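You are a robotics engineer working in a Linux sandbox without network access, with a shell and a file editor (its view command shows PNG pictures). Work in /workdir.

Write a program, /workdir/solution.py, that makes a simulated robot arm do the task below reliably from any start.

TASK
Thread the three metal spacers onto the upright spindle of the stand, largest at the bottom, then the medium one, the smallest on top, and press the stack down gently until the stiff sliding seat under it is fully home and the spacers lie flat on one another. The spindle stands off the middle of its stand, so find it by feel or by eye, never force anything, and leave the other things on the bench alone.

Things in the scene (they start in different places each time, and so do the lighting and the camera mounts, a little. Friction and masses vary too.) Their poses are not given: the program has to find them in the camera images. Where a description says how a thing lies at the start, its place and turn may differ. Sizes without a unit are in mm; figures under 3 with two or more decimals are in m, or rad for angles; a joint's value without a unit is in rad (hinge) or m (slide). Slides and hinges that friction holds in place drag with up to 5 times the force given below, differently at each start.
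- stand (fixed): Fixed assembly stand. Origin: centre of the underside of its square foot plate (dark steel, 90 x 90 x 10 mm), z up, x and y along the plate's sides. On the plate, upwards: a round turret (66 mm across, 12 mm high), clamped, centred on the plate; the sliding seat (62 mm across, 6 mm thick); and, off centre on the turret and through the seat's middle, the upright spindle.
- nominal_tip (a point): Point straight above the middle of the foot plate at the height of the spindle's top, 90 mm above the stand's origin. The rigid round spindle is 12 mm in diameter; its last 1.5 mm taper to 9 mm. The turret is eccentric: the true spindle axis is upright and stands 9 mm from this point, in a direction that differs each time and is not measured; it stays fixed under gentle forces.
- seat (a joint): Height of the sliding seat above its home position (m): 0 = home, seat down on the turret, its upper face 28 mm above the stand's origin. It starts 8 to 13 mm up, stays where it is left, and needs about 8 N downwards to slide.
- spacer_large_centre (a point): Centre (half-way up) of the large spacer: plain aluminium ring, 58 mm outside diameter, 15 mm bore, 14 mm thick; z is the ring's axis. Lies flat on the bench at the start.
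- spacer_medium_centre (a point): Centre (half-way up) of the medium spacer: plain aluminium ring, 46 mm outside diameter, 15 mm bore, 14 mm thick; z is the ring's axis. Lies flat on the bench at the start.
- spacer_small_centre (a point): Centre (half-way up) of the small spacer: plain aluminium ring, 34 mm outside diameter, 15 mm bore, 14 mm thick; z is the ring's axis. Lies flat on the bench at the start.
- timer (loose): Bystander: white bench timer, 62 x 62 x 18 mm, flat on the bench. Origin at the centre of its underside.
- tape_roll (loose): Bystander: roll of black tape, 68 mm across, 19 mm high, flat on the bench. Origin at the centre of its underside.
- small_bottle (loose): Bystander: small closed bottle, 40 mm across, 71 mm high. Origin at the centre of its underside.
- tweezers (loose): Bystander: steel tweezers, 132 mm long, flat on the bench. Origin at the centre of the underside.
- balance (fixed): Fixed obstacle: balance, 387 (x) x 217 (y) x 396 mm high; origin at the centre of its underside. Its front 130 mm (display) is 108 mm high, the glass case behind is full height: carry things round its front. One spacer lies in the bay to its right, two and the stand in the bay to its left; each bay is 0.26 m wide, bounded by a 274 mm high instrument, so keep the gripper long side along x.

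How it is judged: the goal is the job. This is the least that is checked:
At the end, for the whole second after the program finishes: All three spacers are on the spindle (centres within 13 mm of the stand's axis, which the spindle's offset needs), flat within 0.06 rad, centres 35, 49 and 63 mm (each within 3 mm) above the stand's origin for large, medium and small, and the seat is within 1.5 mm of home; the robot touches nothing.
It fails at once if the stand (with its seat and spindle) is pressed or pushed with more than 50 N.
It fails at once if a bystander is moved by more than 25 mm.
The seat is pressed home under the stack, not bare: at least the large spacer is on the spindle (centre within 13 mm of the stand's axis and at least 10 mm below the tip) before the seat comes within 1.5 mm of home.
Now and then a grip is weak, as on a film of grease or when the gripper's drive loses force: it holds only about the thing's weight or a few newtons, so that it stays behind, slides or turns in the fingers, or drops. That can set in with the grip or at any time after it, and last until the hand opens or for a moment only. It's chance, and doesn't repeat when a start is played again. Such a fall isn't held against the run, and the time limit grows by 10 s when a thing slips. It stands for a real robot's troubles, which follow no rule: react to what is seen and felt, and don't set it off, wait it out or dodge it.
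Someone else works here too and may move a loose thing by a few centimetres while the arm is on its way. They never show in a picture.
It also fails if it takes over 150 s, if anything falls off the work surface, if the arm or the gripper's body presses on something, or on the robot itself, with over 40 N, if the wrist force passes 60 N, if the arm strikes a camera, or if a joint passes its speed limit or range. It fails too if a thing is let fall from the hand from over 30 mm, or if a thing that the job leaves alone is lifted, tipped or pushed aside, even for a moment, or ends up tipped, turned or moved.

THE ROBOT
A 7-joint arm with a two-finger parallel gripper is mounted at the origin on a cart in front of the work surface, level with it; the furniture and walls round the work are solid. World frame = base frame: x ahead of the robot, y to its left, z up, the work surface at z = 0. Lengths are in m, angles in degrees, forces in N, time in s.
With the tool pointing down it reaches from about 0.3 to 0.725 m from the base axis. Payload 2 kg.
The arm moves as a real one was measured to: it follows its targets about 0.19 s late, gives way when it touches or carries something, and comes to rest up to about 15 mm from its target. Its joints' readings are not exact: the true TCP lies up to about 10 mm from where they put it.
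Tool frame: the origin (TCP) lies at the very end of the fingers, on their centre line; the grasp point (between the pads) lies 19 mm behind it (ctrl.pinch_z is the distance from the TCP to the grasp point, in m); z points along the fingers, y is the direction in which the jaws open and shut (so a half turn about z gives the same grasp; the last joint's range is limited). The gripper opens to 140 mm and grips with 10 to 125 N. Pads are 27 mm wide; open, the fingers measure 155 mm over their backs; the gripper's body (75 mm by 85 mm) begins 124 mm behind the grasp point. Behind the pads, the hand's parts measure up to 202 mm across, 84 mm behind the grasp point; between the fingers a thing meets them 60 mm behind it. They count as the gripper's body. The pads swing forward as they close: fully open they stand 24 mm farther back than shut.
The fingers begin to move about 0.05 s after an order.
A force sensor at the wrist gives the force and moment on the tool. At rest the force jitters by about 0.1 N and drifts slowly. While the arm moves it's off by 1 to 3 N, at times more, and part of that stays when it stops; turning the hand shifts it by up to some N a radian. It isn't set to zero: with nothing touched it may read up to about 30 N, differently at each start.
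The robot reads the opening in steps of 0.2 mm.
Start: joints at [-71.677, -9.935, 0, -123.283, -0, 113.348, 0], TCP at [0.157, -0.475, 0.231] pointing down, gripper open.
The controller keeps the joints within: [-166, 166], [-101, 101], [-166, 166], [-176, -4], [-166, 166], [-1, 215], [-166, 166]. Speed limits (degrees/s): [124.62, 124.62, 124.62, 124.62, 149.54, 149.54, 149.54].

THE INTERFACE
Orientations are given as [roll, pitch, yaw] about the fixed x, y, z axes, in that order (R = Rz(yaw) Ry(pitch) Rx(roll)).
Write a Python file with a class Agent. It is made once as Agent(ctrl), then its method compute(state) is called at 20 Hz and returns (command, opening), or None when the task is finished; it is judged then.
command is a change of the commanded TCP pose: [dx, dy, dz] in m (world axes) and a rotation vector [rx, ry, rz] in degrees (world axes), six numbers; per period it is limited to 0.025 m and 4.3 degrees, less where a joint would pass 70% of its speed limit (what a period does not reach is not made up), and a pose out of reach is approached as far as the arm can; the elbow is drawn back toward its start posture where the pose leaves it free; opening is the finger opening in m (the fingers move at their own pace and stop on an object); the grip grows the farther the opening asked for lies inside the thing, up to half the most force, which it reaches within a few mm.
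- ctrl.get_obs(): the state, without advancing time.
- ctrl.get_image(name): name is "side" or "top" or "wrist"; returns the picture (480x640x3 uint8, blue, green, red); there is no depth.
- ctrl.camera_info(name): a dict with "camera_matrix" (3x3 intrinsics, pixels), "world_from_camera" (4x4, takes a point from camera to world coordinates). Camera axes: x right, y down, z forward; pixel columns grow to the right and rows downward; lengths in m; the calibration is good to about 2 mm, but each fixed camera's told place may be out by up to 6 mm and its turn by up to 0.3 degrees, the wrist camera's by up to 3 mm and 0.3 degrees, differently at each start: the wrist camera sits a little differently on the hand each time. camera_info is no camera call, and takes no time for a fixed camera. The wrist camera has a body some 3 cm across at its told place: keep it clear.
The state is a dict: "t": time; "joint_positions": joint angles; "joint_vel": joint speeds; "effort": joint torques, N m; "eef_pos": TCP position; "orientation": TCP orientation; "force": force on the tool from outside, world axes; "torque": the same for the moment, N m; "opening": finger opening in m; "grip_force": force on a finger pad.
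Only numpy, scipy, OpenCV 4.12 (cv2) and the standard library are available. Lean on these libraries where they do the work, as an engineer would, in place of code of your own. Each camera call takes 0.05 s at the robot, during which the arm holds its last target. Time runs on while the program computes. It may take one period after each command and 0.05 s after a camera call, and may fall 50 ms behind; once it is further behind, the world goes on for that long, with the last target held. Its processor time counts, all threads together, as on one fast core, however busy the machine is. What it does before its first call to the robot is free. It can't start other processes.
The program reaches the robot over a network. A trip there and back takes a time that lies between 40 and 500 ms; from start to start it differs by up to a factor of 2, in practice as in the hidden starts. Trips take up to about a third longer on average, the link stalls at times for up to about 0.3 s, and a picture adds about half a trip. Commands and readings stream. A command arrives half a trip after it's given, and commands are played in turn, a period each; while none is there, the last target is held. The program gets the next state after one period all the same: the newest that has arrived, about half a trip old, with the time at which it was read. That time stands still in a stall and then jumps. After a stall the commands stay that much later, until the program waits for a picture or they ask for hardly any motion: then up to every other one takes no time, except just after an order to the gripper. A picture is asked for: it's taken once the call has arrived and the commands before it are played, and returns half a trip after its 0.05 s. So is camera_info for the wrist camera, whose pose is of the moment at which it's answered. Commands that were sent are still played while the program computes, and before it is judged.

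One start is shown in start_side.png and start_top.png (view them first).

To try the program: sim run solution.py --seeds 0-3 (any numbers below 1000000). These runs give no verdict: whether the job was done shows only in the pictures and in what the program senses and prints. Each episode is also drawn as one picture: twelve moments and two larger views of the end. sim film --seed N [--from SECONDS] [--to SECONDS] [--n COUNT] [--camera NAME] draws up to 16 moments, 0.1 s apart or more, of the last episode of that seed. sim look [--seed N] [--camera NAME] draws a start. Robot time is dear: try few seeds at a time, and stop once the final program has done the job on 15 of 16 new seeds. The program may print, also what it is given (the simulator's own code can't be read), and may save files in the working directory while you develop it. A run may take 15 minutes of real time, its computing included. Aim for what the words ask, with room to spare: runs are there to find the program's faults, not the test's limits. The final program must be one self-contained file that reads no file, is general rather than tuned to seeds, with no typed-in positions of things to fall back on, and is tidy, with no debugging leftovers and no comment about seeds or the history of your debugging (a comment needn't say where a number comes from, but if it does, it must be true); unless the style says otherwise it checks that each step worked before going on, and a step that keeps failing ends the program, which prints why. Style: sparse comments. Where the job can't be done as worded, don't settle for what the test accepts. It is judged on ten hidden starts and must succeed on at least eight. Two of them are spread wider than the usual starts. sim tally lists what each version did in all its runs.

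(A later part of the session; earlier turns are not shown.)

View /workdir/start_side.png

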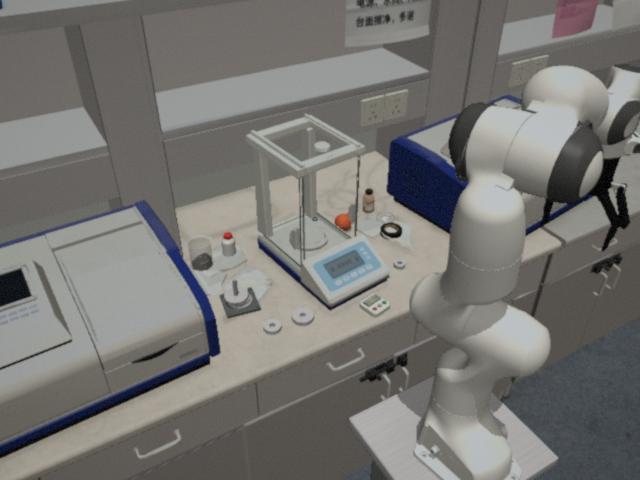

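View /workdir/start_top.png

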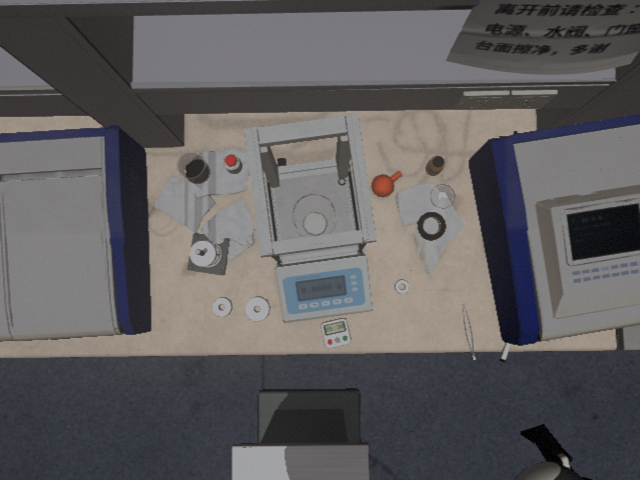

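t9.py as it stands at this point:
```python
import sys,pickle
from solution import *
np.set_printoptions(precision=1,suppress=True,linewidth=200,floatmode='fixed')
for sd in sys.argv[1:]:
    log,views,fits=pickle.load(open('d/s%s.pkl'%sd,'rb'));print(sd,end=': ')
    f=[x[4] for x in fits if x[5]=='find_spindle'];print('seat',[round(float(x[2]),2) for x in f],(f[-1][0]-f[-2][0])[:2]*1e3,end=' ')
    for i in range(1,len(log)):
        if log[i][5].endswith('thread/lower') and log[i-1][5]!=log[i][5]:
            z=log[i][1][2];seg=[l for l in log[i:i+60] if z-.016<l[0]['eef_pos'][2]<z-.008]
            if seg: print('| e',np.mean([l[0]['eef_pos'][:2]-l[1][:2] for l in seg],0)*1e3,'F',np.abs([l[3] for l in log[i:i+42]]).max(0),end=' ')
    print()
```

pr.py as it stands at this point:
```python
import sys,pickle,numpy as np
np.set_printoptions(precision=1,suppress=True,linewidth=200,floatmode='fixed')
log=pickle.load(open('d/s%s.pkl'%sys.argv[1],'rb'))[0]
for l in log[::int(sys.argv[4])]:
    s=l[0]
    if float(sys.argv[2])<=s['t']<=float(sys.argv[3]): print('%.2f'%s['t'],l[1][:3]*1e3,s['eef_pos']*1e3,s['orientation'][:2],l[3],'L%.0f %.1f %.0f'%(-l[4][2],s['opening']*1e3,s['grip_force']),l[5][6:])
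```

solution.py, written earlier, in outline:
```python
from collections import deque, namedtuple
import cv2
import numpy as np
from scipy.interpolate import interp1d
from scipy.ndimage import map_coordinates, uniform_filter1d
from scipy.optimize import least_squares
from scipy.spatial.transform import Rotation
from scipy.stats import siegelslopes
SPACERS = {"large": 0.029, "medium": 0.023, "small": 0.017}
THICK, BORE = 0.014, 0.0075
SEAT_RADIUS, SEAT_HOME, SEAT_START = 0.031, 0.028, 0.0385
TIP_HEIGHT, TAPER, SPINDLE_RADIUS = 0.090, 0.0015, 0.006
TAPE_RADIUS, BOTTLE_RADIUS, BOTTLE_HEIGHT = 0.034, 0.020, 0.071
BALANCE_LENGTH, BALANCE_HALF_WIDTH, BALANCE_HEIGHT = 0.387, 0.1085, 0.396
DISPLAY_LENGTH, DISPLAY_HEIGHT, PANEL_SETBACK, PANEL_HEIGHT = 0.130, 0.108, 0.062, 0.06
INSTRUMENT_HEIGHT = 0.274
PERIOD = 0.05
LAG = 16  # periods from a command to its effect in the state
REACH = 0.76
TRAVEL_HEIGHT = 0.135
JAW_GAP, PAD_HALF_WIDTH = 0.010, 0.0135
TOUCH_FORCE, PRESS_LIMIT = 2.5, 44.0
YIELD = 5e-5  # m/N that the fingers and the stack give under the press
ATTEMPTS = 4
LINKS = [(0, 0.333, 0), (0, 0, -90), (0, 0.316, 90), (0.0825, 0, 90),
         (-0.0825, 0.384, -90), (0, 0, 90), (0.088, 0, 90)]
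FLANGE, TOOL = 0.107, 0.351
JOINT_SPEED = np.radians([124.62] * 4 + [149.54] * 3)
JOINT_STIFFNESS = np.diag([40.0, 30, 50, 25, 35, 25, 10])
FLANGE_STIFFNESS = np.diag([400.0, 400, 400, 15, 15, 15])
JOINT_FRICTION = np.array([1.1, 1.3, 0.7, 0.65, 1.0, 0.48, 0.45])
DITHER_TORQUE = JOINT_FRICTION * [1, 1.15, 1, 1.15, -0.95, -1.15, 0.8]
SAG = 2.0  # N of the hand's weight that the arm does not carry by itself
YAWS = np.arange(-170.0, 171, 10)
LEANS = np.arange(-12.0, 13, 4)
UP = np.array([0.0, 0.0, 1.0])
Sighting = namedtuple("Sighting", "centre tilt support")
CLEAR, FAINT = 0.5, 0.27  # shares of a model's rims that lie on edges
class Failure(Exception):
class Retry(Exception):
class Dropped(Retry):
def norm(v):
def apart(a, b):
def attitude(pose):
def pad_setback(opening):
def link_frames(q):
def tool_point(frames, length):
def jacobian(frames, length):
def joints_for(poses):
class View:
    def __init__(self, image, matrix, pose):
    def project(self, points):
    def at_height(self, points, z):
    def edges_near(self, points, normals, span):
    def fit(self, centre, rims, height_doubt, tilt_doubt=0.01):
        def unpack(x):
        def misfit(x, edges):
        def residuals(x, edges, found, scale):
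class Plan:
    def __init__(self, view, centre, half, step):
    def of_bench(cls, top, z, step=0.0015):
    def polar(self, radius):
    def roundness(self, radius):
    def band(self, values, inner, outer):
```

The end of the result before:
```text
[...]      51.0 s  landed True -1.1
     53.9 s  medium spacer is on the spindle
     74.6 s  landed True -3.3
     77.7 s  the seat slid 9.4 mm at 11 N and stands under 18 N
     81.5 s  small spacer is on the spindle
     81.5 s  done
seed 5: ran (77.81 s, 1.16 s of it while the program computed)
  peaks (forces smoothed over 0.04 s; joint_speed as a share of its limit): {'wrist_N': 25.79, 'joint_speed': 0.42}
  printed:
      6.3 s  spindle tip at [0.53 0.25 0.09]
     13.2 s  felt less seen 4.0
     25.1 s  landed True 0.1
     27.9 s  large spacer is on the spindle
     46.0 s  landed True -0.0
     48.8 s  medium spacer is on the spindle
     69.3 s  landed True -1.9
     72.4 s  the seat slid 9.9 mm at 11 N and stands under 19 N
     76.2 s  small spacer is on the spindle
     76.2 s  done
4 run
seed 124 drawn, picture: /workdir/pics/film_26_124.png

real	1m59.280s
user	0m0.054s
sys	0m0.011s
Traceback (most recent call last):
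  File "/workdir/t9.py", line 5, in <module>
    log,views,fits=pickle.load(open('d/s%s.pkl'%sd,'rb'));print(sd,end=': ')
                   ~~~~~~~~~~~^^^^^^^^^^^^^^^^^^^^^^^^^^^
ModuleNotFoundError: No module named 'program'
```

```bash
cd /workdir; echo 'from solution import Sighting' > program.py; python3 t9.py 124 117 4 5; python3 an.py 4 | awk 'NR==1 || !s[$1]++'; python3 pr.py 4 73 79 4; grep drawn last.txt
```

View /workdir/m0.png

View /workdir/m1.png

View /workdir/pics/film_26_124.png

```text
124: seat [0.87, 0.87, 0.73] [-0.7  1.6] | e [ 0.5 -0.3] F [0.6 0.7 0.3] | e [-0.0 -0.5] F [0.6 0.5 0.3] | e [-0.2 -0.0] F [0.5 0.5 0.4] 
117: seat [0.84, 0.84, 0.75] [-1.3  0.6] | e [-0.4  0.2] F [0.5 0.7 0.5] | e [ 0.7 -0.1] F [0.9 0.5 0.3] | e [1.2 0.1] F [0.5 0.9 0.5] 
4: seat [0.88, 0.88, 0.65] [-1.1  0.7] | e [-0.9 -0.4] F [0.8 0.5 0.4] | e [0.9 0.6] F [0.6 0.4 0.8] | e [1.7 0.2] F [0.4 0.4 0.8] 
5: seat [0.95, 0.95, 0.77] [-0.9  0.4] | e [-1.5 -0.8] F [1.0 0.7 0.7] | e [-0.7 -0.4] F [0.8 1.0 0.4] | e [-2.1 -0.2] F [0.4 0.5 0.7] 
0.3 find_spindle/travel/move; 4.7 find_spindle/wait; 5.1 find_spindle/look/wait; 5.6 approach/travel/move; 7.6 approach/look/wait; 8.2 approach/move; 10.2 approach/look/wait; 10.7 grasp/move; 11.8 grasp/settle/wait; 12.0 grasp/feel_down/lower; 13.6 grasp/move; 14.1 grasp/wait; 14.6 grasp/settle/wait; 16.3 grasp/close_on; 16.8 grasp/close_on/wait; 17.3 thread/travel/move; 18.7 thread/bore_in_hand/look/wait; 19.2 thread/move; 20.3 thread/settle/wait; 24.3 thread/lower; 25.4 thread/wait; 26.0 thread/feel_down/lower; 28.1 let_go/wait; 28.8 let_go/move; 29.6 look/wait; 30.1 approach/travel/move; 33.7 approach/look/wait; 34.2 approach/move; 36.3 approach/look/wait; 36.8 grasp/move; 37.9 grasp/settle/wait; 38.1 grasp/move; 38.9 grasp/wait; 39.4 grasp/settle/wait; 39.8 grasp/close_on; 40.2 grasp/close_on/wait; 40.8 thread/travel/move; 43.8 thread/bore_in_hand/look/wait; 44.3 thread/move; 45.4 thread/settle/wait; 47.5 thread/lower; 48.6 thread/wait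; 49.2 thread/feel_down/lower; 51.0 let_go/wait; 51.8 let_go/move; 52.5 look/wait; 52.9 approach/travel/move; 56.6 approach/look/wait; 57.2 approach/move; 59.1 approach/look/wait; 59.7 grasp/move; 60.7 grasp/settle/wait; 61.6 grasp/move; 62.3 grasp/wait; 62.8 grasp/settle/wait; 63.3 grasp/close_on; 63.7 grasp/close_on/wait; 64.2 thread/travel/move; 67.3 thread/bore_in_hand/look/wait; 67.8 thread/move; 68.8 thread/settle/wait; 71.2 thread/lower; 72.4 thread/wait; 72.9 thread/feel_down/lower; 74.6 press; 78.8 let_go/wait; 79.5 let_go/move; 80.2 look/wait; 80.7 ; 
1 6.6 find_spindle R30.6 [601.5 131.3  38.5] -> [602.1 131.5  39.1] 0.0 0.88 tcp [592.7 133.2 115.9]
2 9.0 approach R28.2 [443.8  82.5  14. ] -> [443.5  81.9  12.3] 1.7 0.92 tcp [442.5  78.5 137.4]
3 11.6 approach R28.2 [442.6  84.1  13.3] -> [442.   83.6  12.1] 1.4 0.92 tcp [441.2  81.8  34.2]
4 20.1 bore_in_hand R28.2 [603.3 129.1 116.5] -> [602.7 129.  116.3] 2.2 0.84 tcp [601.3 128.1 108.3]
5 31.0 threaded_support R28.2 [601.3 132.   53.1] -> [601.3 133.1  53.4] 0.0 0.53 tcp [602.9 130.9 118.8]
6 35.2 approach R22.2 [ 597.8 -273.    14. ] -> [ 599.2 -275.    11.9] 2.0 0.83 tcp [ 600.5 -268.1  137.3]
7 37.7 approach R22.2 [ 598.1 -272.8   12.8] -> [ 597.8 -273.    12.9] 1.9 0.91 tcp [ 596.8 -274.5   33.4]
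8 45.2 bore_in_hand R22.2 [603.  134.8 115.3] -> [602.6 132.8 115.9] 1.7 0.82 tcp [601.  131.8 107.4]
9 53.9 threaded_support R22.2 [601.3 132.   67.1] -> [602.4 131.4  66.9] 0.0 0.99 tcp [604.8 132.7 119.2]
10 58.2 approach R16.3 [419.3 280.   14. ] -> [420.1 281.2  10.5] 0.8 0.84 tcp [432.5 283.  135.3]
11 60.5 approach R16.3 [418.2 283.1  10.6] -> [417.9 282.4  11.4] 1.5 0.87 tcp [421.3 278.3  32.2]
12 68.6 bore_in_hand R16.3 [601.7 132.  116.7] -> [601.3 128.5 116.1] 2.0 0.81 tcp [599.7 129.  109.9]
13 81.5 threaded_support R16.3 [601.3 132.   71.8] -> [601.9 132.7  71.6] 0.0 0.95 tcp [601.1 135.5 116.4]
73.12 [599.9 132.5  76.5] [599.4 131.7  87.6] [180.0  -8.1] [ 0.4  0.0 -0.1] L-0 28.7 61 thread/feel_down/lower
73.33 [599.9 132.5  72.2] [599.2 132.1  84.7] [-180.0   -8.0] [-0.1  0.1 -0.1] L-0 28.7 61 thread/feel_down/lower
73.46 [599.9 132.5  70.6] [599.0 131.7  84.6] [-180.0   -8.0] [ 0.1 -0.4 -0.0] L-0 28.7 61 thread/feel_down/lower
73.72 [599.9 132.5  69.0] [599.6 132.4  83.7] [-179.8   -7.9] [ 0.1  0.2 -0.1] L-0 28.7 61 thread/feel_down/lower
73.86 [599.9 132.5  67.4] [598.7 132.0  79.9] [180.0  -8.0] [-0.3 -0.1  0.4] L-0 28.7 61 thread/feel_down/lower
74.08 [599.9 132.5  65.8] [597.9 132.2  73.2] [179.9  -8.0] [-0.3  0.2 -0.3] L-0 28.7 61 thread/feel_down/lower
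74.33 [599.9 132.5  64.2] [598.9 132.2  72.0] [-179.9   -8.0] [-0.2  0.2  0.5] L-0 28.7 61 thread/feel_down/lower
74.52 [599.9 132.5  62.6] [599.7 132.2  71.8] [-179.9   -8.0] [-0.5 -0.3  1.8] L-0 28.7 61 thread/feel_down/lower
74.62 [599.9 132.5  61.4] [600.0 132.2  71.7] [-179.8   -8.0] [-0.5 -0.5  2.7] L0 28.7 62 press
74.80 [599.9 132.5  61.4] [600.4 132.1  71.7] [-179.8   -8.0] [-0.6 -0.1  3.2] L2 28.7 62 press
75.07 [599.9 132.5  61.4] [600.5 132.1  71.7] [-179.8   -8.0] [-1.6 -0.5  4.7] L4 28.7 62 press
75.28 [599.8 132.5  61.4] [600.5 132.1  71.6] [-179.8   -8.1] [-1.8 -0.2  5.6] L5 28.7 62 press
75.48 [599.8 132.5  61.4] [600.5 131.9  71.6] [-179.8   -8.1] [-1.9 -0.3  6.0] L7 28.7 62 press
75.65 [599.8 132.5  61.4] [600.4 131.9  71.6] [-179.8   -8.1] [-1.3 -0.2  6.4] L8 28.7 62 press
75.93 [599.8 132.5  61.4] [600.4 132.1  71.4] [-179.8   -8.1] [-1.2 -0.6  8.0] L10 28.7 62 press
76.13 [599.8 132.5  61.4] [600.3 132.1  71.3] [-179.9   -8.1] [-1.1 -0.3  9.3] L12 28.7 62 press
76.33 [599.8 132.5  61.4] [600.2 132.1  70.6] [-179.9   -8.1] [-0.5 -0.3  9.9] L13 28.7 62 press
76.42 [599.8 132.5  61.4] [600.2 131.9  69.9] [-179.9   -8.1] [ 0.2 -0.5 10.2] L15 28.7 62 press
76.72 [599.8 132.5  61.4] [600.1 132.0  66.8] [180.0  -8.0] [ 0.4 -0.2  9.8] L16 28.7 62 press
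76.89 [599.8 132.5  61.4] [599.9 131.8  64.2] [179.9  -8.0] [ 0.8  0.0 10.1] L18 28.7 62 press
76.97 [599.8 132.5  61.4] [599.9 131.9  62.8] [179.8  -8.0] [ 0.9 -0.9 10.7] L20 28.7 62 press
77.33 [599.8 132.5  61.4] [599.9 132.0  61.4] [179.8  -8.0] [ 0.6 -0.4 12.7] L21 28.7 63 press
77.52 [599.8 132.5  61.4] [599.9 132.0  61.3] [179.7  -8.0] [-0.1 -0.6 15.7] L23 28.7 63 press
77.68 [599.8 132.5  61.4] [599.8 131.8  61.3] [179.7  -8.0] [-0.3 -0.7 16.8] L24 28.7 63 press
77.83 [599.8 132.5  61.3] [599.9 131.8  61.2] [179.7  -8.0] [-0.4 -1.2 18.5] L22 28.7 63 press
78.12 [599.8 132.5  61.1] [599.8 132.0  61.1] [179.7  -8.0] [-0.1 -0.4 20.0] L17 28.9 63 press
78.27 [599.8 132.5  60.9] [599.8 131.8  61.0] [179.7  -8.0] [-0.5 -0.9 21.8] L12 28.9 63 press
78.44 [599.8 132.5  60.7] [599.8 131.8  61.0] [179.7  -8.0] [-0.6 -1.1 23.2] L7 28.9 63 press
78.69 [599.8 132.5  60.5] [599.7 131.9  60.9] [179.8  -8.0] [-0.3 -0.9 24.3] L1 28.9 63 press
78.88 [599.8 132.5  61.0] [599.8 131.9  61.1] [179.8  -8.0] [-0.5 -1.3 20.9] L0 28.7 63 let_go/wait
seed 4 drawn, picture: /workdir/pics/film_26_4.png
seed 5 drawn, picture: /workdir/pics/film_26_5.png
seed 117 drawn, picture: /workdir/pics/film_26_117.png
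seed 124 drawn, picture: /workdir/pics/film_26_124.png
```

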